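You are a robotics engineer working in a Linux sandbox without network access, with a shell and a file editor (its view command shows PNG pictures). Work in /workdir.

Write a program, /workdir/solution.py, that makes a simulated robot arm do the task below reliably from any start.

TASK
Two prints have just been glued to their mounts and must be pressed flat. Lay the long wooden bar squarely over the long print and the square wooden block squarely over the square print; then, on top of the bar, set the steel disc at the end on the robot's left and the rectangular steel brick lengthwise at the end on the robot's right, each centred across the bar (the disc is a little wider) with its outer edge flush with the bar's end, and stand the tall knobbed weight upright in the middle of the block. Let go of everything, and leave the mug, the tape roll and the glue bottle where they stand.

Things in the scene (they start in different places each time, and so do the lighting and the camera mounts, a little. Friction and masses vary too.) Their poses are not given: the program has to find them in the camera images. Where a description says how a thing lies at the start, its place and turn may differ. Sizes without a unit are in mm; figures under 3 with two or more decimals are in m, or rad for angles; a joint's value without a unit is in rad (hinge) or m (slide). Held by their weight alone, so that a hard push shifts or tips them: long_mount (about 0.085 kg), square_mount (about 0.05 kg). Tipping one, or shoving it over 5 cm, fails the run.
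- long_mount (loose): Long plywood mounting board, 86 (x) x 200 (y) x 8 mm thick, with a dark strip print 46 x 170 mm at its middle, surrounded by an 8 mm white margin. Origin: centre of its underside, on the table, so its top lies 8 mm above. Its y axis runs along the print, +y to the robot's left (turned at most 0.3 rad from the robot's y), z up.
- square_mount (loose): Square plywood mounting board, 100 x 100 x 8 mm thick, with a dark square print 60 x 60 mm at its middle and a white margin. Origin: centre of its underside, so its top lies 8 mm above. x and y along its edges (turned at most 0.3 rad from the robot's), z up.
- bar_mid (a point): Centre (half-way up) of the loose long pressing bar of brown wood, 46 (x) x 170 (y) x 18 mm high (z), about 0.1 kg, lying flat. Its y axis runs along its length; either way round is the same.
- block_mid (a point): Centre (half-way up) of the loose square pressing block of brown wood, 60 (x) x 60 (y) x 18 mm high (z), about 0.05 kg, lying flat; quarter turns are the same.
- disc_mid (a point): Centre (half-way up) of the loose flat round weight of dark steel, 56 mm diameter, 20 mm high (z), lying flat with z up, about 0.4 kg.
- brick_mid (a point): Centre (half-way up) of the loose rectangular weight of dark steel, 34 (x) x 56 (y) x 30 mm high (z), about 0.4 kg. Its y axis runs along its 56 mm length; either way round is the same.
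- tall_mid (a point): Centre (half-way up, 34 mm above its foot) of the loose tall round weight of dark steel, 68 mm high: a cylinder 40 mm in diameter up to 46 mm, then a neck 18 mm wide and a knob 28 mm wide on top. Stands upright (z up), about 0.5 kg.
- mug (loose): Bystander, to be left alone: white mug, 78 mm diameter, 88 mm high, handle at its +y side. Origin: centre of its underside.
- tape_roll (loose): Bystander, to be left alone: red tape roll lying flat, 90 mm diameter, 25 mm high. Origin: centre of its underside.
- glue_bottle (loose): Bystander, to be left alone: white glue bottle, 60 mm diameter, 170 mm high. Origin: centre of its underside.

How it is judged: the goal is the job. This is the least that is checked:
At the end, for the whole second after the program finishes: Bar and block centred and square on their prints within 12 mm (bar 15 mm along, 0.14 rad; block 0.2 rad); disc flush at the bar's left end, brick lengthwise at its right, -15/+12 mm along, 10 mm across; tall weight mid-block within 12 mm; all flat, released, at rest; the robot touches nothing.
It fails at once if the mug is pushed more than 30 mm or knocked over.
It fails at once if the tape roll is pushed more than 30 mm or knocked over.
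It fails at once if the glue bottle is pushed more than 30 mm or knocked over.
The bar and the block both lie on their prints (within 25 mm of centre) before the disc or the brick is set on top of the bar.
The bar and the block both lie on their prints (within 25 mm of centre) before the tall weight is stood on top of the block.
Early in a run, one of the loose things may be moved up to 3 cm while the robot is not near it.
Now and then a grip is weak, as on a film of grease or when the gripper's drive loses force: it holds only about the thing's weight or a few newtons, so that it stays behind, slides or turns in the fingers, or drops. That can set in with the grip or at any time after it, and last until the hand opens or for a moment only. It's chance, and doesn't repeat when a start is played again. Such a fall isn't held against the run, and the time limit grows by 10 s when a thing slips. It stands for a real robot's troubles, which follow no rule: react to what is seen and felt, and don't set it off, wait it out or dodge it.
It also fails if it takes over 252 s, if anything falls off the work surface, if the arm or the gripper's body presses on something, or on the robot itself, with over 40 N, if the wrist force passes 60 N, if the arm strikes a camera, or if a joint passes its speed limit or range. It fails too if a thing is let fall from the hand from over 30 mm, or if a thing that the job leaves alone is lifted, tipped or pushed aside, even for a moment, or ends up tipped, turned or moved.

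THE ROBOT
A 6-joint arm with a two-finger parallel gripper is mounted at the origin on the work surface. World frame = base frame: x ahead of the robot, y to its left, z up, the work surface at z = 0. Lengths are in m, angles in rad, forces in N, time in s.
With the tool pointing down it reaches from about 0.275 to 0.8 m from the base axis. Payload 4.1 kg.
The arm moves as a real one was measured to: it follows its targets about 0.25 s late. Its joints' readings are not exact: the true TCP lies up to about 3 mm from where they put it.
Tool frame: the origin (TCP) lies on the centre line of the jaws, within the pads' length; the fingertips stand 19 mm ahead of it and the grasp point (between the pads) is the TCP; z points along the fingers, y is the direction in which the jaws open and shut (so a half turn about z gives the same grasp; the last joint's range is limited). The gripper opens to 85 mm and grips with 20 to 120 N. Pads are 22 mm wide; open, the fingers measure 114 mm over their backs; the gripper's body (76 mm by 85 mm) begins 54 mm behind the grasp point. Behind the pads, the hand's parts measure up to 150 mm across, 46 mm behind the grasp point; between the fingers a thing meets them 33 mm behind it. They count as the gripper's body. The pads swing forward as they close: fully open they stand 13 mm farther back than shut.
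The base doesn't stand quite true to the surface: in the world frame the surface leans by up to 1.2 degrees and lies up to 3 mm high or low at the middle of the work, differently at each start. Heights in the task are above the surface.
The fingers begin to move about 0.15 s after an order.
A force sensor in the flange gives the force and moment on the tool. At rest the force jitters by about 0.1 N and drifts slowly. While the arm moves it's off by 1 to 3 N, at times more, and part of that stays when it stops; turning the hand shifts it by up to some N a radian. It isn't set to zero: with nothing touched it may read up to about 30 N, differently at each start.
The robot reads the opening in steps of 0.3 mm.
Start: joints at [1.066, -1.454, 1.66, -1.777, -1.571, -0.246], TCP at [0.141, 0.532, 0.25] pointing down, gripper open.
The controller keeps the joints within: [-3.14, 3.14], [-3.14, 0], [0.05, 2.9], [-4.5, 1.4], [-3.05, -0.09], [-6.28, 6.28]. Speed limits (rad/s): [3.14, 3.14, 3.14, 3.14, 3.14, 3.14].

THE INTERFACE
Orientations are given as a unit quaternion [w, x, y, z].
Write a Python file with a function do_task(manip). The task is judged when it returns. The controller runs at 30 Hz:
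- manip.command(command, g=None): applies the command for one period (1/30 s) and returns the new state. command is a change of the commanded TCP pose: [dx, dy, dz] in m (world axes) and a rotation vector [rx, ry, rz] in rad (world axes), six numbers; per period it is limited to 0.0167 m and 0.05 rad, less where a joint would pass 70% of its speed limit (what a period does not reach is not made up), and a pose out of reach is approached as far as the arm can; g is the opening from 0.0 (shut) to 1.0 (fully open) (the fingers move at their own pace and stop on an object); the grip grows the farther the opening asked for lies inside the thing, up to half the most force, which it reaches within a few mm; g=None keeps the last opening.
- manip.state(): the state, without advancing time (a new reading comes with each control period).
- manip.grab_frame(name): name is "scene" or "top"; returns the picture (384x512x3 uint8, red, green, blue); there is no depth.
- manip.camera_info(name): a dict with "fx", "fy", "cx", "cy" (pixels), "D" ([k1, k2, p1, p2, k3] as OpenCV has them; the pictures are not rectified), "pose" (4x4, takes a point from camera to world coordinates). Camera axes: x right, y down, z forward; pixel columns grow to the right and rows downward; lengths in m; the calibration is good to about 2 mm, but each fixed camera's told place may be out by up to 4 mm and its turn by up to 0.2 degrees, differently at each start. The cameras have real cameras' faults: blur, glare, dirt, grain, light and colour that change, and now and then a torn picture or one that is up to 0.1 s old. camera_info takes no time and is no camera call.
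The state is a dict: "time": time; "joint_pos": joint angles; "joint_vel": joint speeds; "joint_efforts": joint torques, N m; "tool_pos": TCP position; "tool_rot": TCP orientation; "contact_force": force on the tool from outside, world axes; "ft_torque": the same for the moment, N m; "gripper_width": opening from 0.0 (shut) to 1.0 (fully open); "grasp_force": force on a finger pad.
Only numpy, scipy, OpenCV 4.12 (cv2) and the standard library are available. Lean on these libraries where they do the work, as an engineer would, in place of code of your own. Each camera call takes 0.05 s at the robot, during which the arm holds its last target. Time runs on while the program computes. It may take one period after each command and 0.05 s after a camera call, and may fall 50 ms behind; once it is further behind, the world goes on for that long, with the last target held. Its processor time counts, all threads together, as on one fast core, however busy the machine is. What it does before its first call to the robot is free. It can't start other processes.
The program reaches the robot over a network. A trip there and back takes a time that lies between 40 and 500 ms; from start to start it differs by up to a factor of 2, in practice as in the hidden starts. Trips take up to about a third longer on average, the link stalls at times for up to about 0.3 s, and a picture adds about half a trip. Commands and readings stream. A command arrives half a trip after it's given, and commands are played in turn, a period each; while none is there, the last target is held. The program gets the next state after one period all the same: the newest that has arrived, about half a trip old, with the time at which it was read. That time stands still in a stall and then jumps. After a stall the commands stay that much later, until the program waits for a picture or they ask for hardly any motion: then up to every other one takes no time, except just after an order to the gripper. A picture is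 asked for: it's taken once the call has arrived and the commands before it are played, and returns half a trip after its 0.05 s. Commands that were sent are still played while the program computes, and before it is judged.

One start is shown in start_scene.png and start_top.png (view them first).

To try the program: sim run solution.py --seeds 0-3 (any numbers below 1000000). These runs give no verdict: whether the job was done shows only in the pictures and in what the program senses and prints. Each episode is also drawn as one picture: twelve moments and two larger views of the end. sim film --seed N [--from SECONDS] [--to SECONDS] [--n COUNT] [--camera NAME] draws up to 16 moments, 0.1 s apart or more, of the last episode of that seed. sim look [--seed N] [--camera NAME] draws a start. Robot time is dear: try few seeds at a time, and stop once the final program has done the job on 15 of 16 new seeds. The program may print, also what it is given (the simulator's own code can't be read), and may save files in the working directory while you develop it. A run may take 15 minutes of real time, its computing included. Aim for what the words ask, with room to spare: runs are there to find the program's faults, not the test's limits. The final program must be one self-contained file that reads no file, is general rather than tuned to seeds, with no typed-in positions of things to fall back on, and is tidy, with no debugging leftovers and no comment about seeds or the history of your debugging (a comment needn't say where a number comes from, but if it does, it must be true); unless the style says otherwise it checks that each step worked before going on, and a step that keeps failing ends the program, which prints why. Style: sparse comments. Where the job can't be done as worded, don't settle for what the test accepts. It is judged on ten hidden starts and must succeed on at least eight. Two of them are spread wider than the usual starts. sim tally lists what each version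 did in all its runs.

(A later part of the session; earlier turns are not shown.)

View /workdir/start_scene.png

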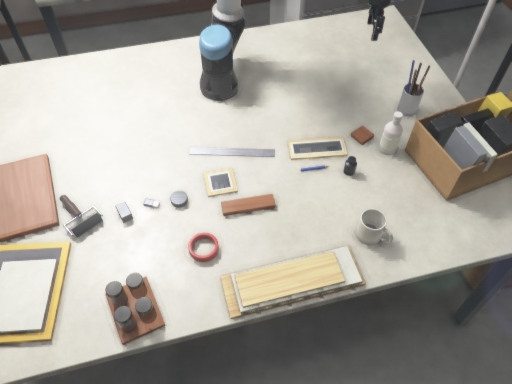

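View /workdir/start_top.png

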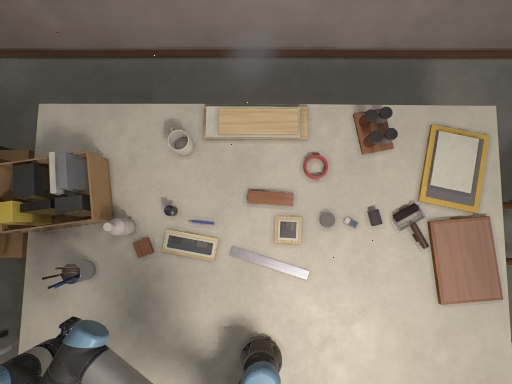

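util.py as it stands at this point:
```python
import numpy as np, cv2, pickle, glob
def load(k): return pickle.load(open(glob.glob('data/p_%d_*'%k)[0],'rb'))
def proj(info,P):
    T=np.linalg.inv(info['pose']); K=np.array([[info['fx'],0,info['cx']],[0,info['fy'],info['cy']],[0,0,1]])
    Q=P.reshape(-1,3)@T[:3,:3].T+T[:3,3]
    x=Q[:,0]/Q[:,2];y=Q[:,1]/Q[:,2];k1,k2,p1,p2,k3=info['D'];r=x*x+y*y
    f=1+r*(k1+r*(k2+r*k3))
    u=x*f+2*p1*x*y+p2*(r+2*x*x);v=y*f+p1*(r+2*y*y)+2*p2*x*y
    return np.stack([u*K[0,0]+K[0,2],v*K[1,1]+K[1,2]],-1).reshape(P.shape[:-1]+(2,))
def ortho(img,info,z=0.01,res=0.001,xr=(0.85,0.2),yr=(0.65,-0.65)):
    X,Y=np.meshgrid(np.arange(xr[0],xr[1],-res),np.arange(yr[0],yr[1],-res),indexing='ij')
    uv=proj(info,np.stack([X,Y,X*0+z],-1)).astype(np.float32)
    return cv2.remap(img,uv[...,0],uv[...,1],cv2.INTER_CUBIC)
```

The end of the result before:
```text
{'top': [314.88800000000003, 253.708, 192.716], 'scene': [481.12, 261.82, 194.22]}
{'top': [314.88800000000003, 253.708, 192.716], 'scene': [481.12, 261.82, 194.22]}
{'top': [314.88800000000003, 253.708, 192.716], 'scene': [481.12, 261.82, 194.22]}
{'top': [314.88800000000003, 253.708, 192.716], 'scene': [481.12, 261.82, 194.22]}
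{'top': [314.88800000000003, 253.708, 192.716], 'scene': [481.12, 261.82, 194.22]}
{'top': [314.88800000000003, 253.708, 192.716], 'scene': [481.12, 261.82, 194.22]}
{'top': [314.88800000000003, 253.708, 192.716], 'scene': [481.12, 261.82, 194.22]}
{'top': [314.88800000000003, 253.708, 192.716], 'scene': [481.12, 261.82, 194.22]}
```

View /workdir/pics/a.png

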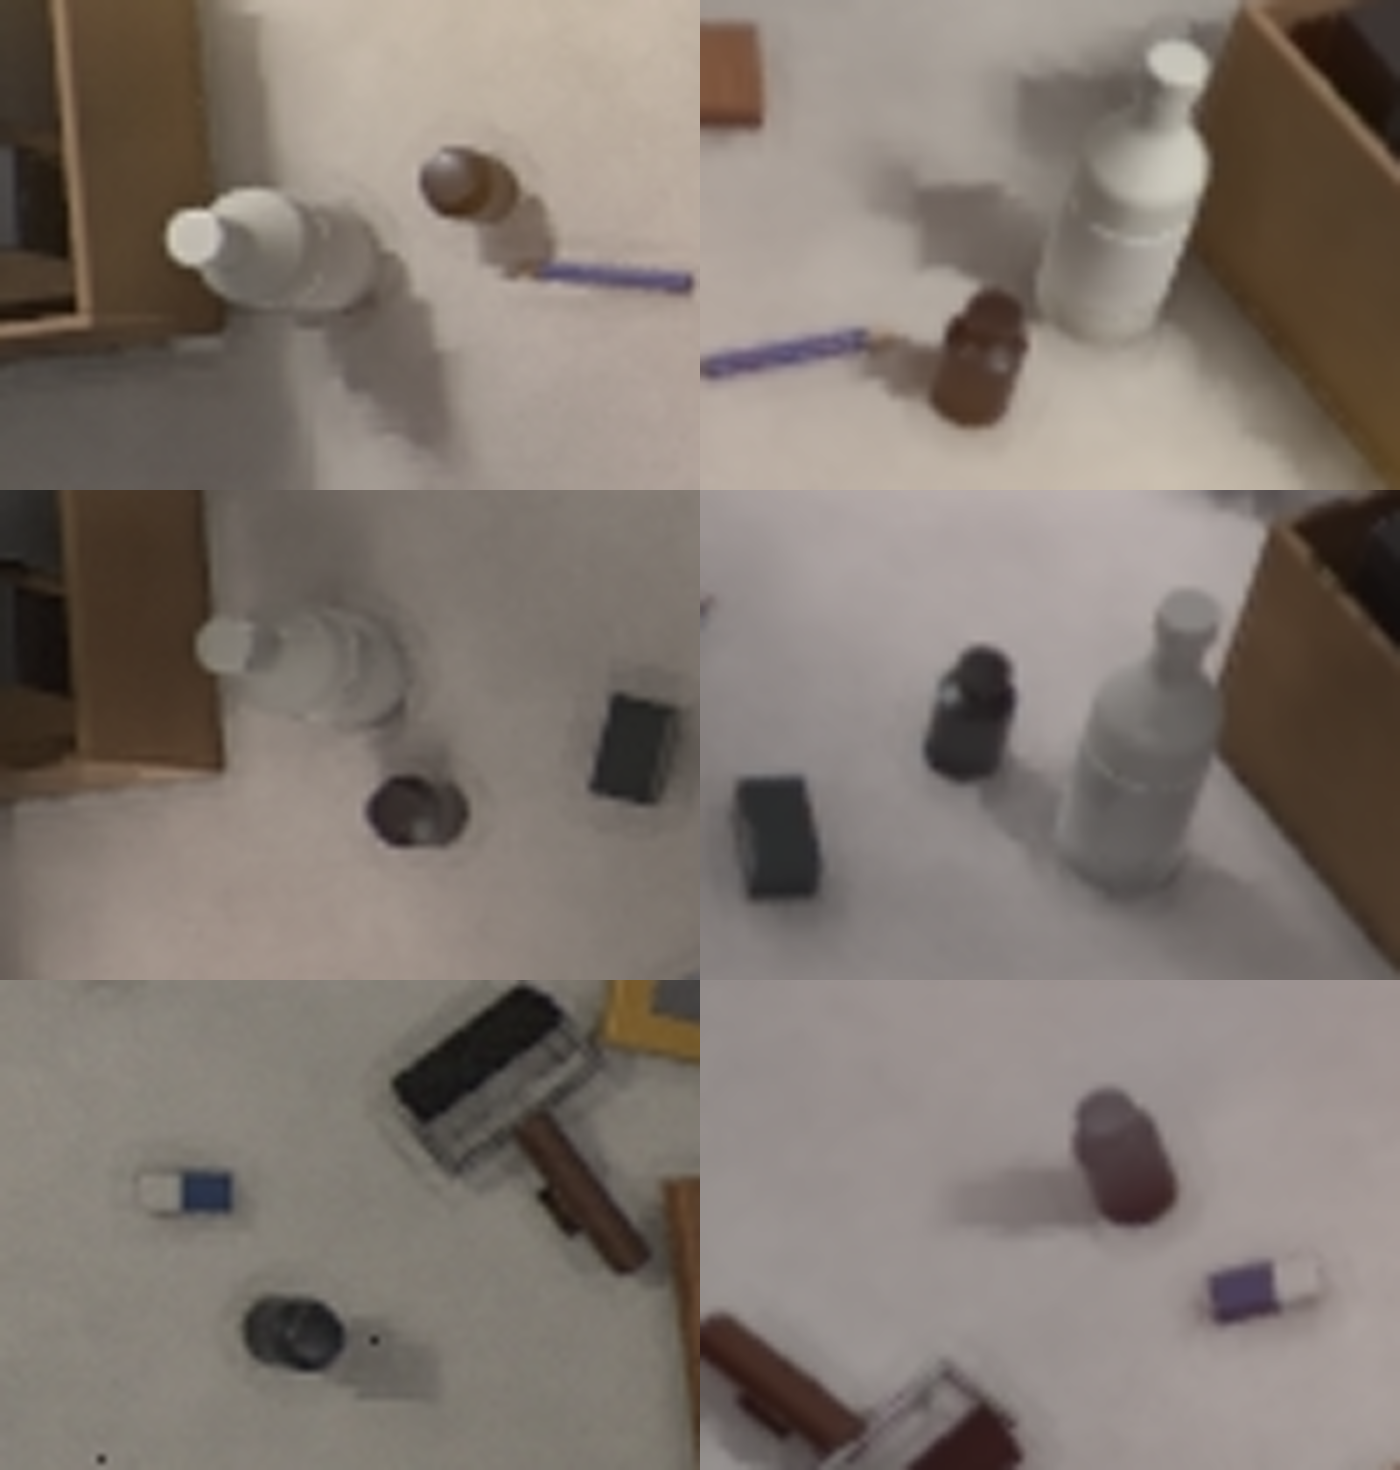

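```bash
cd /workdir; cat look.log; ls data | wc -l; cat > vision.py <<'E'
"""Lay a bar and a block on two prints and weight them down."""
from dataclasses import dataclass, replace

import cv2
import numpy as np
from scipy.optimize import least_squares
from scipy.spatial.transform import Rotation

cv2.setNumThreads(1)

CAMERAS = ("top", "scene")
MIDDLE = np.array([0.5, 0.0])
UP = np.array([0.0, 0.0, 1.0])


def turn(yaw):
    c, s = np.cos(yaw), np.sin(yaw)
    return np.array([[c, -s, 0.0], [s, c, 0.0], [0.0, 0.0, 1.0]])


def wrap(angle, period):
    return (angle + period / 2) % period - period / 2


# ---------------------------------------------------------------- shapes

def box(dx, dy, z0, z1):
    return np.array([(i * dx / 2, j * dy / 2, z) for i in (-1, 1) for j in (-1, 1) for z in (z0, z1)]) / 1000


def lathe(*rings):
    a = np.linspace(0, 2 * np.pi, 24, endpoint=False)
    return np.vstack([np.c_[d / 2 * np.cos(a), d / 2 * np.sin(a), 0 * a + z] for d, z in rings]) / 1000


@dataclass(frozen=True, eq=False)
class Shape:
    """Convex parts whose joint outline shows as `cue`, and outlines marked on the top face."""
    size: tuple
    parts: tuple
    cue: str
    period: float = 0.0
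    marks: tuple = ()

    @property
    def height(self):
        return self.size[2] / 1000


def cuboid(dx, dy, dz, cue, marks=()):
    return Shape((dx, dy, dz), (box(dx, dy, 0, dz),), cue, np.pi / 2 if dx == dy else np.pi, marks)


def mount(dx, dy, print_x, print_y):
    marks = ((box(print_x, print_y, 8, 8), "dark"), (box(print_x + 16, print_y + 16, 8, 8), "white"))
    return cuboid(dx, dy, 8, "ply", marks)


SHAPES = {
    "long_mount": mount(86, 200, 46, 170),
    "square_mount": mount(100, 100, 60, 60),
    "bar": cuboid(46, 170, 18, "wood"),
    "block": cuboid(60, 60, 18, "wood"),
    "disc": Shape((56, 56, 20), (lathe((56, 0), (56, 20)),), "dark"),
    "brick": cuboid(34, 56, 30, "dark"),
    "tall": Shape((40, 40, 68), (lathe((40, 0), (40, 46)), lathe((18, 46), (28, 58), (28, 64), (20, 68))), "dark"),
    "tape": Shape((90, 90, 25), (lathe((90, 0), (90, 25)),), "red"),
    "mug": Shape((78, 78, 88), (lathe((78, 0), (78, 88)),), "any", marks=((lathe((76, 88)), "any"),)),
    "bottle": Shape((60, 60, 170), (lathe((60, 0), (60, 108), (26, 135)), lathe((24, 135), (28, 170))), "any",
                    marks=((lathe((28, 170)), "any"),)),
}


@dataclass(eq=False)
class Thing:
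    name: str
    shape: Shape
    xy: np.ndarray
    yaw: float = 0.0
    base: float = 0.0
    score: float = 0.0

    @property
    def top(self):
        return self.base + self.shape.height

    @property
    def centre(self):
        return np.r_[self.xy, self.base + self.shape.height / 2]

    def place(self, points):
        return points @ turn(self.yaw).T + np.r_[self.xy, self.base]

    def gap(self, xy):
        """Signed distance of points from the footprint."""
        half = np.array(self.shape.size[:2]) / 2000
        local = (xy - self.xy) @ turn(self.yaw)[:2, :2]
        if not self.shape.period:
            return np.linalg.norm(local, axis=-1) - half[0]
        q = np.abs(local) - half
        return np.linalg.norm(np.maximum(q, 0), axis=-1) + np.minimum(q.max(-1), 0)

    def rim(self):
        points = np.vstack(self.shape.parts)[:, :2].astype(np.float32)
        hull = cv2.convexHull(points)[:, 0]
        return self.place(resample(np.c_[hull, np.zeros(len(hull))], hull, 0.008)[0])[:, :2]


def resample(corners, flat, step):
    """Evenly spaced points along a closed polygon, with the outward normals of its flat image."""
    side = np.roll(flat, -1, 0) - flat
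    length = np.linalg.norm(side, axis=1) + 1e-9
    ends = np.cumsum(length)
    count = max(8, int(ends[-1] / step))
    at = (np.arange(count) + 0.5) * ends[-1] / count
    i = np.searchsorted(ends, at)
    share = (1 - (ends[i] - at) / length[i])[:, None]
    points = corners[i] * (1 - share) + np.roll(corners, -1, 0)[i] * share
    return points, np.c_[side[i, 1], -side[i, 0]] / length[i, None]


# ---------------------------------------------------------------- cameras

class Camera:
    def __init__(self, info):
        self.K = np.array([[info["fx"], 0, info["cx"]], [0, info["fy"], info["cy"]], [0, 0, 1.0]])
        self.D = np.asarray(info["D"], float)
        self.told = np.asarray(info["pose"], float)
        self.R, self.eye = self.told[:3, :3], self.told[:3, 3]

    def project(self, points):
        q = (points - self.eye) @ self.R
        x, y = q[..., 0] / q[..., 2], q[..., 1] / q[..., 2]
        k1, k2, p1, p2, k3 = self.D
        r = x * x + y * y
        f = 1 + r * (k1 + r * (k2 + r * k3))
        u = x * f + 2 * p1 * x * y + p2 * (r + 2 * x * x)
        v = y * f + 2 * p2 * x * y + p1 * (r + 2 * y * y)
        return np.stack([u * self.K[0, 0] + self.K[0, 2], v * self.K[1, 1] + self.K[1, 2]], -1)

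    def ray(self, point):
        return (point - self.eye) @ self.R


class Rig:
    """Ties both cameras and the robot to the table frame, in which the surface is z = 0.

    The unknowns are each camera's shift and turn and the surface's height and lean; the evidence
    is things seen by both cameras, heights felt, and things seen where the hand left them.
    """
    PRIOR = np.r_[[0.0025] * 3, [0.002] * 3, [0.0025] * 3, [0.002] * 3, 0.002, 0.01, 0.01]

    def __init__(self, infos):
        self.cameras = [Camera(info) for info in infos]
        self.pairs, self.touches, self.anchors = {}, [], []
        self.unknowns = np.zeros(15)
        self.apply(self.unknowns)

    def apply(self, p):
        self.lean = Rotation.from_rotvec([p[13], p[14], 0]).as_matrix()
        self.origin = np.r_[MIDDLE, p[12]] - self.lean @ np.r_[MIDDLE, 0]
        for camera, q in zip(self.cameras, (p[:6], p[6:12])):
            camera.R = self.lean.T @ Rotation.from_rotvec(q[3:]).as_matrix() @ camera.told[:3, :3]
            camera.eye = self.to_table(camera.told[:3, 3] + q[:3])

    def to_table(self, point):
        return (point - self.origin) @ self.lean

    def to_robot(self, point):
        return point @ self.lean.T + self.origin

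    def spots(self, sighting):
        """Where each camera puts a sighting: (height, one ray per camera)."""
        height, rays = sighting
        rays = [camera.R @ ray for camera, ray in zip(self.cameras, rays)]
        return np.array([(c.eye + r * (height - c.eye[2]) / r[2])[:2] for c, r in zip(self.cameras, rays)])

    def locate(self, sighting):
        return np.array([0.6, 0.4]) @ self.spots(sighting)

    def misfit(self, p):
        self.apply(p)
        terms = [p / self.PRIOR]
        terms += [np.diff(self.spots(s), axis=0)[0] / 0.001 for s in self.pairs.values()]
        terms += [[(self.to_table(point)[2] - height) / 0.001] for point, height in self.touches]
        terms += [[(self.locate(s) - self.to_table(point)[:2]) @ axis / 0.001] for s, point, axis in self.anchors]
        return np.concatenate(terms)

    def solve(self):
        self.unknowns = least_squares(self.misfit, self.unknowns, x_scale=self.PRIOR, loss="soft_l1",
                                      f_scale=2.0, max_nfev=8).x
        self.apply(self.unknowns)


def sample(image, pixels):
    flat = pixels.reshape(-1, pixels.shape[-2], 2).astype(np.float32)
    values = cv2.remap(image, flat, None, cv2.INTER_LINEAR, borderMode=cv2.BORDER_CONSTANT)
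    return values.reshape(pixels.shape[:-1] + image.shape[2:])


def gradient(image, sigma):
    smooth = cv2.GaussianBlur(image, (0, 0), sigma)
    return np.dstack([cv2.Scharr(smooth, cv2.CV_32F, 1, 0), cv2.Scharr(smooth, cv2.CV_32F, 0, 1)]) / 32


class View:
    """One camera's picture as edge fields; each cue's field points out of the thing it suits."""
    FLOOR = {"dark": 0.06, "wood": 0.03, "red": 0.05, "ply": 0.02, "white": 0.02, "any": 0.012}

    def __init__(self, camera, frames):
        self.camera = camera
        image = np.median(frames, 0).astype(np.float32) + 4
        small = cv2.resize(image, None, fx=0.25, fy=0.25, interpolation=cv2.INTER_AREA)
        light = cv2.GaussianBlur(cv2.medianBlur(small.clip(0, 255).astype(np.uint8), 15), (0, 0), 2)
        self.image = image / (cv2.resize(light, image.shape[1::-1]).astype(np.float32) + 1)
        r, g, b = cv2.split(self.image)
        grey = 0.3 * r + 0.59 * g + 0.11 * b
        warm = (b - r) / (grey + 0.5)
        planes = {"dark": grey, "any": grey, "wood": warm, "ply": warm, "white": -warm, "red": (g - r) / (grey + 0.5)}
        self.edges = {cue: gradient(plane, 0.6) for cue, plane in planes.items()}
        self.fields = {cue: e / np.sqrt((e ** 2).sum(2, keepdims=True) + self.FLOOR[cue] ** 2)
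                       for cue, e in self.edges.items()}

    def outline(self, thing, step, others=()):
        """The thing's edges as a list of (cue, table points, image normals), less those hidden by others."""
        def trace(part):
            corners = thing.place(part)
            flat = self.camera.project(corners).astype(np.float32)
            order = cv2.convexHull(flat, returnPoints=False)[:, 0]
            return (*resample(corners[order], flat[order], step), flat[order])

        traced = [trace(part) for part in thing.shape.parts]
        lines = []
        for points, normals, hull in traced:
            keep = np.ones(len(points), bool)
            for other in (t[2] for t in traced if t[2] is not hull):
                keep &= [cv2.pointPolygonTest(other, p, False) < 0 for p in self.camera.project(points).tolist()]
            lines.append((thing.shape.cue, points[keep], normals[keep]))
        lines += [(cue, *trace(part)[:2]) for part, cue in thing.shape.marks]
        visible = []
        for cue, points, normals in lines:
            keep = ~self.hidden(points, thing, others)
            if keep.any():
                visible.append((cue, points[keep], normals[keep]))
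        return visible

    def hidden(self, points, thing, others):
        hidden = np.zeros(len(points), bool)
        for other in others:
            if other.name == thing.name or other.top <= thing.base + 1e-3 or np.linalg.norm(other.xy - thing.xy) > 0.25:
                continue
            z = np.linspace(other.base, other.top, 2 + int(other.shape.height / 0.015))[:, None]
            rays = self.camera.eye - points
            along = (z - points[:, 2]) / rays[:, 2]
            spots = points[:, :2] + along[..., None] * rays[:, :2]
            hidden |= ((other.gap(spots) < 0.004) & (along > -1e-4)).any(0)
        return hidden

    def match(self, thing, centres, step, others=()):
        """How well the outline fits, from about 0 to 1, with the thing shifted to each of the centres."""
        origin = self.camera.project(thing.centre)
        shifts = self.camera.project(np.c_[centres, np.full(len(centres), thing.centre[2])]) - origin
        total, count = np.zeros(len(centres)), 0
        for cue, points, normals in self.outline(thing, step, others):
            pixels = shifts[:, None].astype(np.float32) + self.camera.project(points).astype(np.float32)
            field, n = sample(self.fields[cue], pixels), normals.astype(np.float32)
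            across = field[..., 0] * n[:, 0] + field[..., 1] * n[:, 1]
            along = field[..., 0] * n[:, 1] - field[..., 1] * n[:, 0]
            total += (across * (across if cue == "any" else np.abs(across)) - along * along).sum(1)
            count += len(points)
        return total / max(count, 12)

    def refine(self, thing, others=()):
        """Slide the outline onto the nearest edges."""
        thing = replace(thing)
        offsets = np.linspace(-2.5, 2.5, 21)
        for reach in (1.5, 1.0, 0.8):
            lines = self.outline(thing, 1.0, others)
            rows, gaps, weights = [], [], []
            for k, (cue, points, normals) in enumerate(lines):
                pixels = self.camera.project(points)
                probes = pixels[:, None] + offsets[:, None] * normals[:, None]
                slope = (sample(self.edges[cue], probes) * normals[:, None]).sum(2)
                slope = np.abs(slope) if cue == "any" else slope.clip(0)
                best = (slope * np.exp(-0.25 * (offsets / reach) ** 2)).argmax(1)
                lobe = slope ** 3 * (np.abs(offsets - offsets[best, None]) < 1.3) + 1e-12
                gaps.append(lobe @ offsets / lobe.sum(1))
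                peak = slope[np.arange(len(best)), best]
                weights.append(peak ** 2 / (peak ** 2 + self.FLOOR[cue] ** 2) * (2.0 if cue == "dark" else 1.0))
                moves = [np.array([1.0, 0, 0]), np.array([0, 1.0, 0]), np.cross(UP, points - thing.centre) / 0.05]
                rates = [((self.camera.project(points + 0.001 * m) - pixels) * normals).sum(1) for m in moves]
                rows.append(np.c_[np.transpose(rates), np.tile(np.eye(len(lines))[k], (len(points), 1))])
            if not rows:
                break
            A, b, w = np.vstack(rows), np.concatenate(gaps), np.concatenate(weights)
            A[:, 2] *= bool(thing.shape.period)
            damping = np.diag(np.r_[0.02, 0.02, 0.02, np.full(len(lines), 2.0)])
            x = np.zeros(A.shape[1])
            for _ in range(4):
                robust = w / (1 + ((b - A @ x) / (0.5 * reach)) ** 2)
                x = np.linalg.solve(A.T @ (A * robust[:, None]) + damping, A.T @ (robust * b))
            thing.xy = thing.xy + x[:2] / 1000
            thing.yaw += x[2] / 50
        thing.score = self.match(thing, thing.xy[None], 1.0, others)[0]
        return thing


def grid(xs, ys):
    return np.stack(np.meshgrid(xs, ys, indexing="ij"), -1)


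def yaw_step(shape):
    return 0.012 / np.hypot(*shape.size[:2]) * 1000


def fit(views, guess, radius, spin, others=(), slack=1):
    """The best pose near a guess, and its sighting; `slack` is how far the cameras may disagree, in cells."""
    cell = 0.003
    steps = np.arange(-round(radius / cell), round(radius / cell) + 1) * cell
    centres = guess.xy + grid(steps, steps)
    turns = int(min(spin, guess.shape.period / 2) / yaw_step(guess.shape) + 0.7) if guess.shape.period else 0
    yaws = guess.yaw + np.arange(-turns, turns + 1) * yaw_step(guess.shape)
    maps = np.array([[view.match(replace(guess, yaw=yaw), centres.reshape(-1, 2), 2.0, others).reshape(centres.shape[:2])
                      for yaw in yaws] for view in views])
    window = np.ones((2 * slack + 1,) * 2, np.uint8)
    joint = 0.2 * maps.sum(0) + np.array([[cv2.dilate(m, window) for m in per_view] for per_view in maps]).sum(0)
    k, i, j = np.unravel_index(joint.argmax(), joint.shape)
    near = np.abs(centres - centres[i, j]).max(2) < (slack + 0.5) * cell
    fits = [view.refine(replace(guess, xy=centres[near][m[k][near].argmax()], yaw=yaws[k]), others)
            for view, m in zip(views, maps)]
    return fits


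def merge(fits):
    weights = np.array([max(f.score, 0.02) ** 2 for f in fits]) * (0.6, 0.4)[:len(fits)]
    weights /= weights.sum()
    return replace(fits[0], xy=weights @ [f.xy for f in fits], yaw=weights @ [f.yaw for f in fits],
                   score=np.mean([f.score for f in fits]))


def candidates(views, name, shape, count, spin=np.pi, reach=0.86):
    """The likeliest places of a shape anywhere on the work area."""
    cell, tile = 0.005, 48
    centres = grid(0.17 + cell * np.arange(3 * tile), -0.72 + cell * np.arange(6 * tile))
    yaws = [0.0]
    if shape.period:
        half = min(spin, shape.period / 2)
        yaws = np.linspace(-half, half, int(2 * half / (1.3 * yaw_step(shape))) + 2)
    radius = np.linalg.norm(centres, axis=2)
    allowed = (radius > 0.25) & (radius < reach)
    joint = np.zeros((len(yaws),) + centres.shape[:2], np.float32)
    for view in views:
        maps = np.zeros_like(joint)
        for i in range(0, centres.shape[0], tile):
            for j in range(0, centres.shape[1], tile):
                part = np.s_[i:i + tile, j:j + tile]
                spots = centres[part][allowed[part]]
                if len(spots):
                    for k, yaw in enumerate(yaws):
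                        probe = Thing(name, shape, spots.mean(0), yaw)
                        maps[k][part][allowed[part]] = view.match(probe, spots, sum(shape.size) / 70)
        joint += [cv2.dilate(m, np.ones((3, 3), np.uint8)) + 0.2 * m for m in maps]
    best, found = joint.max(0), []
    for _ in range(count):
        i, j = np.unravel_index(best.argmax(), best.shape)
        found.append(Thing(name, shape, centres[i, j], yaws[joint[:, i, j].argmax()]))
        best[np.linalg.norm(centres - centres[i, j], axis=2) < 0.035] = -1
    return found
E
cat > tv.py <<'E'
from util import load
from vision import *
import time,sys
for k in range(8):
    d=load(k); rig=Rig([d['info'][n] for n in CAMERAS]); t=time.process_time()
    views=[View(c,d[n][:3]) for c,n in zip(rig.cameras,CAMERAS)]
    print('---',k,round(time.process_time()-t,2))
    for name,sh in SHAPES.items():
        t=time.process_time()
        cs=candidates(views,name,sh,4,spin=0.45 if 'mount' in name else np.pi,reach=0.86 if name not in('mug','tape','bottle') else 1.0)
        t1=time.process_time()
        fs=sorted([fit(views,c,0.012,0.2,slack=2) for c in cs],key=lambda f:-merge(f).score)
        print('%-12s %.2f %.2f'%(name,t1-t,time.process_time()-t1),' | '.join('%4d %4d %.2f %.2f d%3d %3d'%(*(merge(f).xy*1000),f[0].score,f[1].score,*(1000*(f[0].xy-f[1].xy))) for f in fs[:3]))
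E
OMP_NUM_THREADS=1 python3 tv.py
```

```text
mv: cannot stat 'pics/look_100*.png': No such file or directory
mv: cannot stat 'pics/look_100*.png': No such file or directory
mv: cannot stat 'pics/look_101*.png': No such file or directory
mv: cannot stat 'pics/look_101*.png': No such file or directory
mv: cannot stat 'pics/look_102*.png': No such file or directory
mv: cannot stat 'pics/look_102*.png': No such file or directory
mv: cannot stat 'pics/look_103*.png': No such file or directory
mv: cannot stat 'pics/look_103*.png': No such file or directory
mv: cannot stat 'pics/look_104*.png': No such file or directory
mv: cannot stat 'pics/look_104*.png': No such file or directory
mv: cannot stat 'pics/look_105*.png': No such file or directory
mv: cannot stat 'pics/look_105*.png': No such file or directory
mv: cannot stat 'pics/look_106*.png': No such file or directory
mv: cannot stat 'pics/look_106*.png': No such file or directory
mv: cannot stat 'pics/look_107*.png': No such file or directory
mv: cannot stat 'pics/look_107*.png': No such file or directory
mv: cannot stat 'pics/look_108*.png': No such file or directory
mv: cannot stat 'pics/look_108*.png': No such file or directory
mv: cannot stat 'pics/look_109*.png': No such file or directory
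mv: cannot stat 'pics/look_109*.png': No such file or directory
mv: cannot stat 'pics/look_110*.png': No such file or directory
mv: cannot stat 'pics/look_110*.png': No such file or directory
mv: cannot stat 'pics/look_111*.png': No such file or directory
mv: cannot stat 'pics/look_111*.png': No such file or directory
mv: cannot stat 'pics/look_112*.png': No such file or directory
mv: cannot stat 'pics/look_112*.png': No such file or directory
8
--- 0 0.3
long_mount   7.62 0.53  459  167 0.80 0.70 d  5  -4 |  463  188 0.51 0.50 d  6  -1 |  453  144 0.51 0.50 d  5  -4
square_mount 4.90 0.37  433  -66 0.79 0.69 d  2  -3 |  458 -665 0.25 0.24 d -1  -4 |  258 -685 0.21 0.13 d  1  -4
bar          7.29 0.16  685   51 0.83 0.81 d  5  -3 |  686   46 0.83 0.60 d  5  11 |  685   70 0.55 0.62 d  5  11
block        2.01 0.10  652 -301 0.76 0.77 d  0  -4 |  476 -642 0.31 0.35 d -2  -4 |  242 -665 0.35 0.32 d -6  -3
disc         0.16 0.06  356  431 0.81 0.82 d  7  -4 |  433  -65 0.42 0.52 d  1  -4 |  414 -398 0.41 0.40 d  4  -1
brick        2.57 0.11  441  -66 0.53 0.79 d  8  -5 |  525  443 0.41 0.58 d  8  -3 |  355  424 0.39 0.55 d  1  -4
tall         0.19 0.13  417 -392 0.89 0.82 d -2  -3 |  537  433 0.28 0.44 d  0  -2 |  359  426 0.44 0.26 d  4  -8
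tape         0.20 0.08  779 -256 0.81 0.71 d  3  -4 |  465 -656 0.13 0.14 d -3  -6 |  632 -298 0.13 0.12 d  0  -1
mug          0.32 0.13  797 -248 0.47 0.73 d-22   3 |  700  259 0.56 0.61 d  3  -1 |  293  673 0.54 0.59 d 21  -9
bottle       0.30 0.21  565  514 0.66 0.62 d  7  -4 |  298  666 0.50 0.45 d  4  -3 |  702  253 0.53 0.37 d -4   0
--- 1 0.27
long_mount   7.15 0.38  506 -241 0.82 0.76 d -4   0 |  507 -262 0.55 0.51 d -5   2 |  505 -220 0.53 0.51 d -4   0
square_mount 4.35 0.32  405  138 0.79 0.72 d -4   0 |  455 -671 0.26 0.24 d -4   0 |  400  111 0.23 0.23 d -4   0
bar          7.40 0.15  627   -9 0.76 0.76 d -2   0 |  626  -24 0.52 0.56 d -2  -2 |  628   10 0.51 0.52 d -2   0
block        1.90 0.12  342  365 0.73 0.71 d -4   1 |  473 -649 0.35 0.35 d -5   1 |  621  -67 0.24 0.21 d  2  -4
disc         0.19 0.07  411 -389 0.87 0.87 d -8   0 |  497 -413 0.44 0.53 d -1  -2 |  406  138 0.46 0.44 d -7   1
brick        2.77 0.09  499 -412 0.78 0.80 d -7   0 |  414  135 0.58 0.82 d  1   0 |  417 -393 0.27 0.55 d-10   3
tall         0.20 0.14  569  419 0.72 0.74 d  0   0 |  411 -385 0.55 0.34 d-12   1 |  272  695 0.46 0.35 d  4  -8
tape         0.24 0.10  762 -279 0.84 0.79 d  0  -2 |  355  346 0.11 0.12 d-11   3 |  333  382 0.10 0.12 d -3   2
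mug          0.32 0.13  297  660 0.54 0.62 d  2   0 |  699  196 0.51 0.63 d -3   1 |  345  344 0.60 0.30 d  4 -19
bottle       0.29 0.19  528  503 0.69 0.75 d -3   0 |  299  655 0.48 0.48 d-10   4 |  697  194 0.56 0.32 d-13   1
--- 2 0.23
long_mount   6.84 0.49  388 -197 0.79 0.72 d -3   5 |  394 -219 0.51 0.49 d -3   5 |  383 -177 0.50 0.48 d -3   7
square_mount 4.58 0.33  418   53 0.80 0.70 d -3   5 |  451 -668 0.26 0.23 d  0   5 |  405 -256 -0.02 0.12 d -2   4
bar          7.61 0.15  563  -57 0.81 0.69 d -4   5 |  562  -52 0.81 0.44 d -6 -17 |  561  -82 0.50 0.46 d -5  -1
block        2.02 0.11  528  396 0.74 0.62 d -4   6 |  230 -670 0.35 0.30 d -1   5 |  469 -645 0.33 0.32 d -1   7
disc         0.21 0.07  515  289 0.85 0.46 d -3   4 |  510 -313 0.48 0.42 d -3   1 |  420   53 0.40 0.39 d -6   6
brick        2.71 0.08  509 -309 0.73 0.74 d -6   5 |  427   51 0.53 0.72 d  1   6 |  420 -356 0.26 0.57 d -3   3
tall         0.17 0.10  430 -353 0.84 0.82 d -3   5 |  518 -307 0.41 0.44 d -7  15 |  551  390 0.31 0.36 d-12   0
tape         0.20 0.07  755 -244 0.83 0.71 d -6   5 |  458 -659 0.12 0.10 d -3   5 |  523  416 0.12 0.09 d -2   5
mug          0.29 0.12  737  239 0.62 0.57 d -8   7 |  753 -238 0.80 0.33 d-17   6 |  293  672 0.53 0.51 d  6   2
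bottle       0.28 0.16  526  511 0.60 0.68 d -5   6 |  300  663 0.45 0.52 d-10   8 |  860 -381 0.26 0.41 d  0   0
--- 3 0.19
long_mount   6.80 0.43  433  122 0.79 0.70 d 16  -2 |  440  146 0.51 0.44 d 13 -13 |  423   93 0.48 0.46 d 14  -9
square_mount 4.28 0.31  470 -124 0.80 0.73 d 13   0 |  453 -668 0.27 0.20 d 10   1 |  249 -688 0.23 0.17 d 19   3
bar          6.77 0.17  624   57 0.45 0.75 d 14  -2 |  482 -700 0.39 0.41 d  9   2 |  414 -645 0.39 0.37 d 11   3
block        1.85 0.11  584  323 0.51 0.70 d 17  -3 |  469 -646 0.36 0.34 d 10   2 |  233 -669 0.35 0.29 d 12   3
disc         0.17 0.07  433  327 0.54 0.76 d 17  -4 |  470 -124 0.45 0.47 d 11   0 |  468 -441 0.48 0.41 d 12  -2
brick        2.50 0.09  465 -433 0.74 0.72 d 10   0 |  465 -125 0.52 0.82 d -4   0 |  559 -495 0.56 0.33 d  5  -1
tall         0.20 0.13  479 -344 0.87 0.84 d 10   0 |  466 -432 0.34 0.58 d-10   0 |  643  -19 0.39 0.28 d -2   0
tape         0.21 0.08  733 -247 0.84 0.76 d 12   0 |  458 -660 0.15 0.13 d 10   1 |  249 -680 0.10 0.07 d  7   1
mug          0.30 0.11  742 -241 0.74 0.70 d-24   3 |  718  247 0.58 0.57 d 11  -3 |  729 -253 0.79 0.25 d -3 -12
bottle       0.26 0.16  518  512 0.78 0.57 d  1   8 |  815 -394 0.40 0.46 d-12  -6 |  727 -242 0.55 0.23 d  2  12
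--- 4 0.22
long_mount   7.06 0.43  546 -189 0.78 0.76 d -3   4 |  544 -209 0.52 0.52 d -3   5 |  549 -168 0.52 0.50 d -2   4
square_mount 4.45 0.39  438  134 0.79 0.74 d  2   2 |  452 -667 0.24 0.20 d -6   9 |  253 -685 0.22 0.14 d  0   9
bar          7.19 0.14  674  -42 0.78 0.72 d  0   2 |  673  -68 0.50 0.46 d -1   2 |  675  -18 0.52 0.43 d  0  -5
block        1.93 0.12  604 -361 0.73 0.69 d -5   5 |  471 -645 0.34 0.35 d -8   9 |  237 -667 0.33 0.30 d -7   9
disc         0.19 0.09  327  339 0.67 0.88 d  6   2 |  399 -379 0.57 0.39 d -3   8 |  440  133 0.42 0.42 d -1   4
brick        2.95 0.10  400 -370 0.71 0.78 d -6   6 |  445  130 0.55 0.80 d  8   1 |  333  333 0.39 0.58 d  6   2
tall         0.25 0.13  649  279 0.66 0.60 d  5   0 |  413 -370 0.39 0.66 d -8   6 |  552 -125 0.40 0.19 d -1   3
tape         0.24 0.09  714 -232 0.81 0.75 d -3   3 |  459 -659 0.11 0.11 d -8   9 |  586 -374 0.09 0.10 d -4   4
mug          0.36 0.16  745  220 0.62 0.54 d  0   0 |  285  671 0.40 0.62 d 23  -5 |  704 -221 0.78 0.13 d 15  11
bottle       0.31 0.18  473  469 0.63 0.66 d  7   0 |  738  219 0.46 0.48 d  0   3 |  294  662 0.48 0.46 d  4   6
--- 5 0.22
long_mount   6.82 0.39  524   90 0.78 0.70 d  6  -2 |  529  112 0.51 0.48 d  5  -3 |  518   67 0.50 0.47 d  6   0
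square_mount 4.20 0.34  444 -169 0.78 0.61 d  6  -1 |  446 -676 0.24 0.19 d  9   0 |  505   34 0.03 0.09 d  6  -3
bar          6.57 0.13  650  -56 0.76 0.67 d  4  -1 |  650  -62 0.76 0.46 d  4  15 |  651  -33 0.48 0.46 d  4  -1
block        1.71 0.09  478 -445 0.77 0.66 d  5   0 |  223 -677 0.35 0.30 d  8   2 |  656    0 0.37 0.26 d  0   1
disc         0.15 0.06  455 -309 0.80 0.55 d  6   0 |  497  324 0.52 0.38 d  9  -2 |  465  449 0.50 0.24 d 11  -5
brick        2.46 0.08  498  329 0.72 0.76 d  6  -3 |  672 -450 0.47 0.47 d  0 -10 |  438 -166 0.47 0.45 d-12   2
tall         0.19 0.12  461  445 0.85 0.85 d  7  -4 |  505  324 0.40 0.54 d  6  -2 |  458 -307 0.44 0.23 d-18   6
tape         0.20 0.07  739 -249 0.82 0.64 d  2  -1 |  456 -666 0.10 0.07 d  9   0 |  499 -447 0.10 0.07 d  0   0
mug          0.30 0.13  758 -239 0.77 0.86 d-27  15 |  716  202 0.66 0.63 d  1  -2 |  293  668 0.65 0.59 d 21  -8
bottle       0.30 0.22  540  493 0.38 0.64 d  5  -3 |  296  660 0.41 0.47 d  7  -5 |  716  201 0.54 0.32 d -5   3
--- 6 0.2
long_mount   6.77 0.43  389  235 0.79 0.68 d  0  -1 |  391  254 0.52 0.47 d  0  -2 |  388  214 0.50 0.46 d  0  -1
square_mount 4.32 0.35  421 -114 0.78 0.61 d  0  -1 |  452 -675 0.24 0.21 d  1  -2 |  249 -698 0.22 0.17 d  6  -2
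bar          7.20 0.14  582    0 0.82 0.67 d  0  -1 |  578  -18 0.56 0.44 d  0   1 |  586   21 0.54 0.46 d  0   0
block        1.86 0.11  482  411 0.79 0.67 d  0  -3 |  471 -653 0.35 0.34 d  0  -1 |  231 -679 0.35 0.32 d  0  -2
disc         0.16 0.09  568 -275 0.85 0.78 d -2  -1 |  594  399 0.52 0.53 d  2   0 |  406 -541 0.34 0.44 d -4  -5
brick        2.64 0.09  594  397 0.80 0.80 d -1  -1 |  431 -114 0.53 0.53 d  5  -1 |  406 -540 0.45 0.42 d-11  -1
tall         0.18 0.12  469 -478 0.87 0.82 d -2  -2 |  597  395 0.48 0.43 d-16  -1 |  579 -277 0.31 0.46 d-21   7
tape         0.21 0.08  736 -203 0.83 0.64 d -2  -1 |  479  430 0.14 0.10 d  0  -1 |  487  390 0.14 0.10 d -6  -1
mug          0.32 0.12  754  272 0.67 0.53 d -4   0 |  289  669 0.54 0.58 d 11  -4 |  742 -194 0.80 0.29 d -6   4
bottle       0.26 0.16  547  510 0.64 0.69 d -1  -2 |  295  662 0.45 0.46 d -2   1 |  846 -387 0.35 0.52 d 17   4
--- 7 0.2
long_mount   6.52 0.40  405 -144 0.80 0.74 d  1  -3 |  401 -164 0.53 0.51 d  0  -3 |  408 -122 0.52 0.50 d  1  -4
square_mount 4.27 0.32  473  276 0.82 0.75 d  5  -5 |  453 -670 0.26 0.24 d  1  -1 |  254 -688 0.22 0.15 d  3   0
bar          6.97 0.15  622 -108 0.76 0.65 d  2  -1 |  624  -88 0.50 0.44 d  2  -1 |  619 -130 0.49 0.45 d  1  -4
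block        1.93 0.13  624 -315 0.74 0.69 d  0  -2 |  471 -650 0.31 0.34 d  0  -4 |  237 -669 0.32 0.29 d -3   0
disc         0.18 0.07  431 -437 0.85 0.90 d -2  -1 |  498  466 0.57 0.36 d  8  -3 |  474  275 0.51 0.39 d  3  -5
brick        2.80 0.09  499  466 0.78 0.73 d  5  -6 |  498 -572 0.57 0.33 d -9  -4 |  472  280 0.58 0.31 d  9   7
tall         0.22 0.13  536  394 0.80 0.77 d  6  -6 |  432 -433 0.53 0.36 d -7   0 |  505  461 0.34 0.42 d  8  -5
tape         0.21 0.06  759 -231 0.82 0.80 d  3  -2 |  646 -317 0.10 0.10 d -4  -4 |  603 -312 0.11 0.09 d  1   0
mug          0.27 0.12  771 -231 0.57 0.72 d-24  11 |  875  336 0.51 0.72 d  8  -2 |  748 -220 0.81 0.37 d-18   5
bottle       0.28 0.16  372  595 0.70 0.68 d  6  -8 |  286  668 0.44 0.38 d 13 -14 |  481 -539 0.38 0.32 d-10  -1
```

```bash
cd /workdir; pkill -f "sim look"; for j in /tmp/bash_jobs.*/*; do if [ -f $j/pid ] && [ $(cat $j/pid) != $$ ]; then :; fi; done; ps aux | grep -c "sim look"; ls pics | head -80; tail -2 look.log
```

```text
1
a.png
b.png
c.png
look_1.png
look_10.png
look_11.png
look_12.png
look_13.png
look_14.png
look_15.png
look_16.png
look_17.png
look_18.png
look_19.png
look_2.png
look_20.png
look_21.png
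look_22.png
look_23.png
look_24.png
look_25.png
look_26.png
look_27.png
look_28.png
look_29.png
look_3.png
look_30.png
look_31.png
look_32.png
look_33.png
look_34.png
look_35.png
look_36.png
look_37.png
look_38.png
look_39.png
look_4.png
look_40.png
look_41.png
look_42.png
look_43.png
look_44.png
look_45.png
look_46.png
look_47.png
look_48.png
look_49.png
look_5.png
look_50.png
look_51.png
look_52.png
look_53.png
look_54.png
look_55.png
look_56.png
look_57.png
look_58.png
look_59.png
look_6.png
look_60.png
look_61.png
look_62.png
look_63.png
look_64.png
look_65.png
look_66.png
look_67.png
look_68.png
look_69.png
look_7.png
look_70.png
look_71.png
look_72.png
look_73.png
look_74.png
look_75.png
look_76.png
look_77.png
look_78.png
look_79.png
mv: cannot stat 'pics/look_139*.png': No such file or directory
mv: cannot stat 'pics/look_139*.png': No such file or directory
```

```bash
cd /workdir; cat > mk.py <<'E'
from util import *
import copy
sift=cv2.SIFT_create(contrastThreshold=0.015)
def feats(im):
    g=cv2.resize(cv2.cvtColor(im,cv2.COLOR_RGB2GRAY),None,fx=2,fy=2,interpolation=cv2.INTER_CUBIC)
    k,d=sift.detectAndCompute(g,None);return (np.array([p.pt for p in k])+.5)/2-.5,d
ref={}
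for n in('top','scene'):
    ref[n]=[]
    for k in (1,6,2,7):
        d=load(k);i=d['info'][n];p,de=feats(np.median(d[n],0).astype(np.uint8))
        K=np.array([[i['fx'],0,i['cx']],[0,i['fy'],i['cy']],[0,0,1]])
        r=np.c_[cv2.undistortPoints(p[:,None],K,i['D'])[:,0],np.ones(len(p))]@i['pose'][:3,:3].T;e=i['pose'][:3,3]
        P=e+r*((0.015-e[2])/r[:,2])[:,None]
        ok=((P[:,0]>0.8)|(P[:,1]<-0.6)|(P[:,1]>0.6)|(P[:,0]<0.1))&(P[:,0]<1.03)&(abs(P[:,1])<1)&(P[:,0]>-0.3)
        ref[n].append((P[ok],de[ok],K,i))
for s in range(40):
    out={'info':{}}
    for j,n in enumerate(('top','scene')):
        im=cv2.imread('pics/look_%d.png'%(2+2*s+j))[...,::-1].copy();p,de=feats(im);A=[];B=[]
        for P,D,K,i in ref[n]:
            for a,b in cv2.BFMatcher().knnMatch(D,de,k=2):
                if a.distance<.75*b.distance:A.append(P[a.queryIdx]);B.append(p[a.trainIdx])
        A=np.array(A);B=np.array(B);ok=np.linalg.norm(proj(i,A)-B,axis=1)<45;A=A[ok];B=B[ok]
        from scipy.optimize import least_squares
        from scipy.spatial.transform import Rotation as R
        def mk(x):
            J=copy.deepcopy(i);J['pose'][:3,3]+=x[:3];J['pose'][:3,:3]=R.from_rotvec(x[3:]).as_matrix()@J['pose'][:3,:3];return J
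        x=np.zeros(6)
        for fs in(5,1): x=least_squares(lambda x:np.r_[(proj(mk(x),A)-B).ravel(),x/0.03],x,loss='cauchy',f_scale=fs).x
        out['info'][n]=mk(x);out[n]=[im]
    pickle.dump(out,open('data/p_%d_0.pkl'%(100+s),'wb'))
E
python3 mk.py; python3 - <<'E'
from util import *
I=[ortho(load(k)['top'][0],load(k)['info']['top'],res=0.0037,xr=(0.95,0.15),yr=(0.72,-0.72)) for k in range(100,140)]
cv2.imwrite('pics/a.png',np.vstack([np.hstack(I[i:i+5]) for i in range(0,40,5)])[...,::-1])
E
```

View /workdir/pics/a.png

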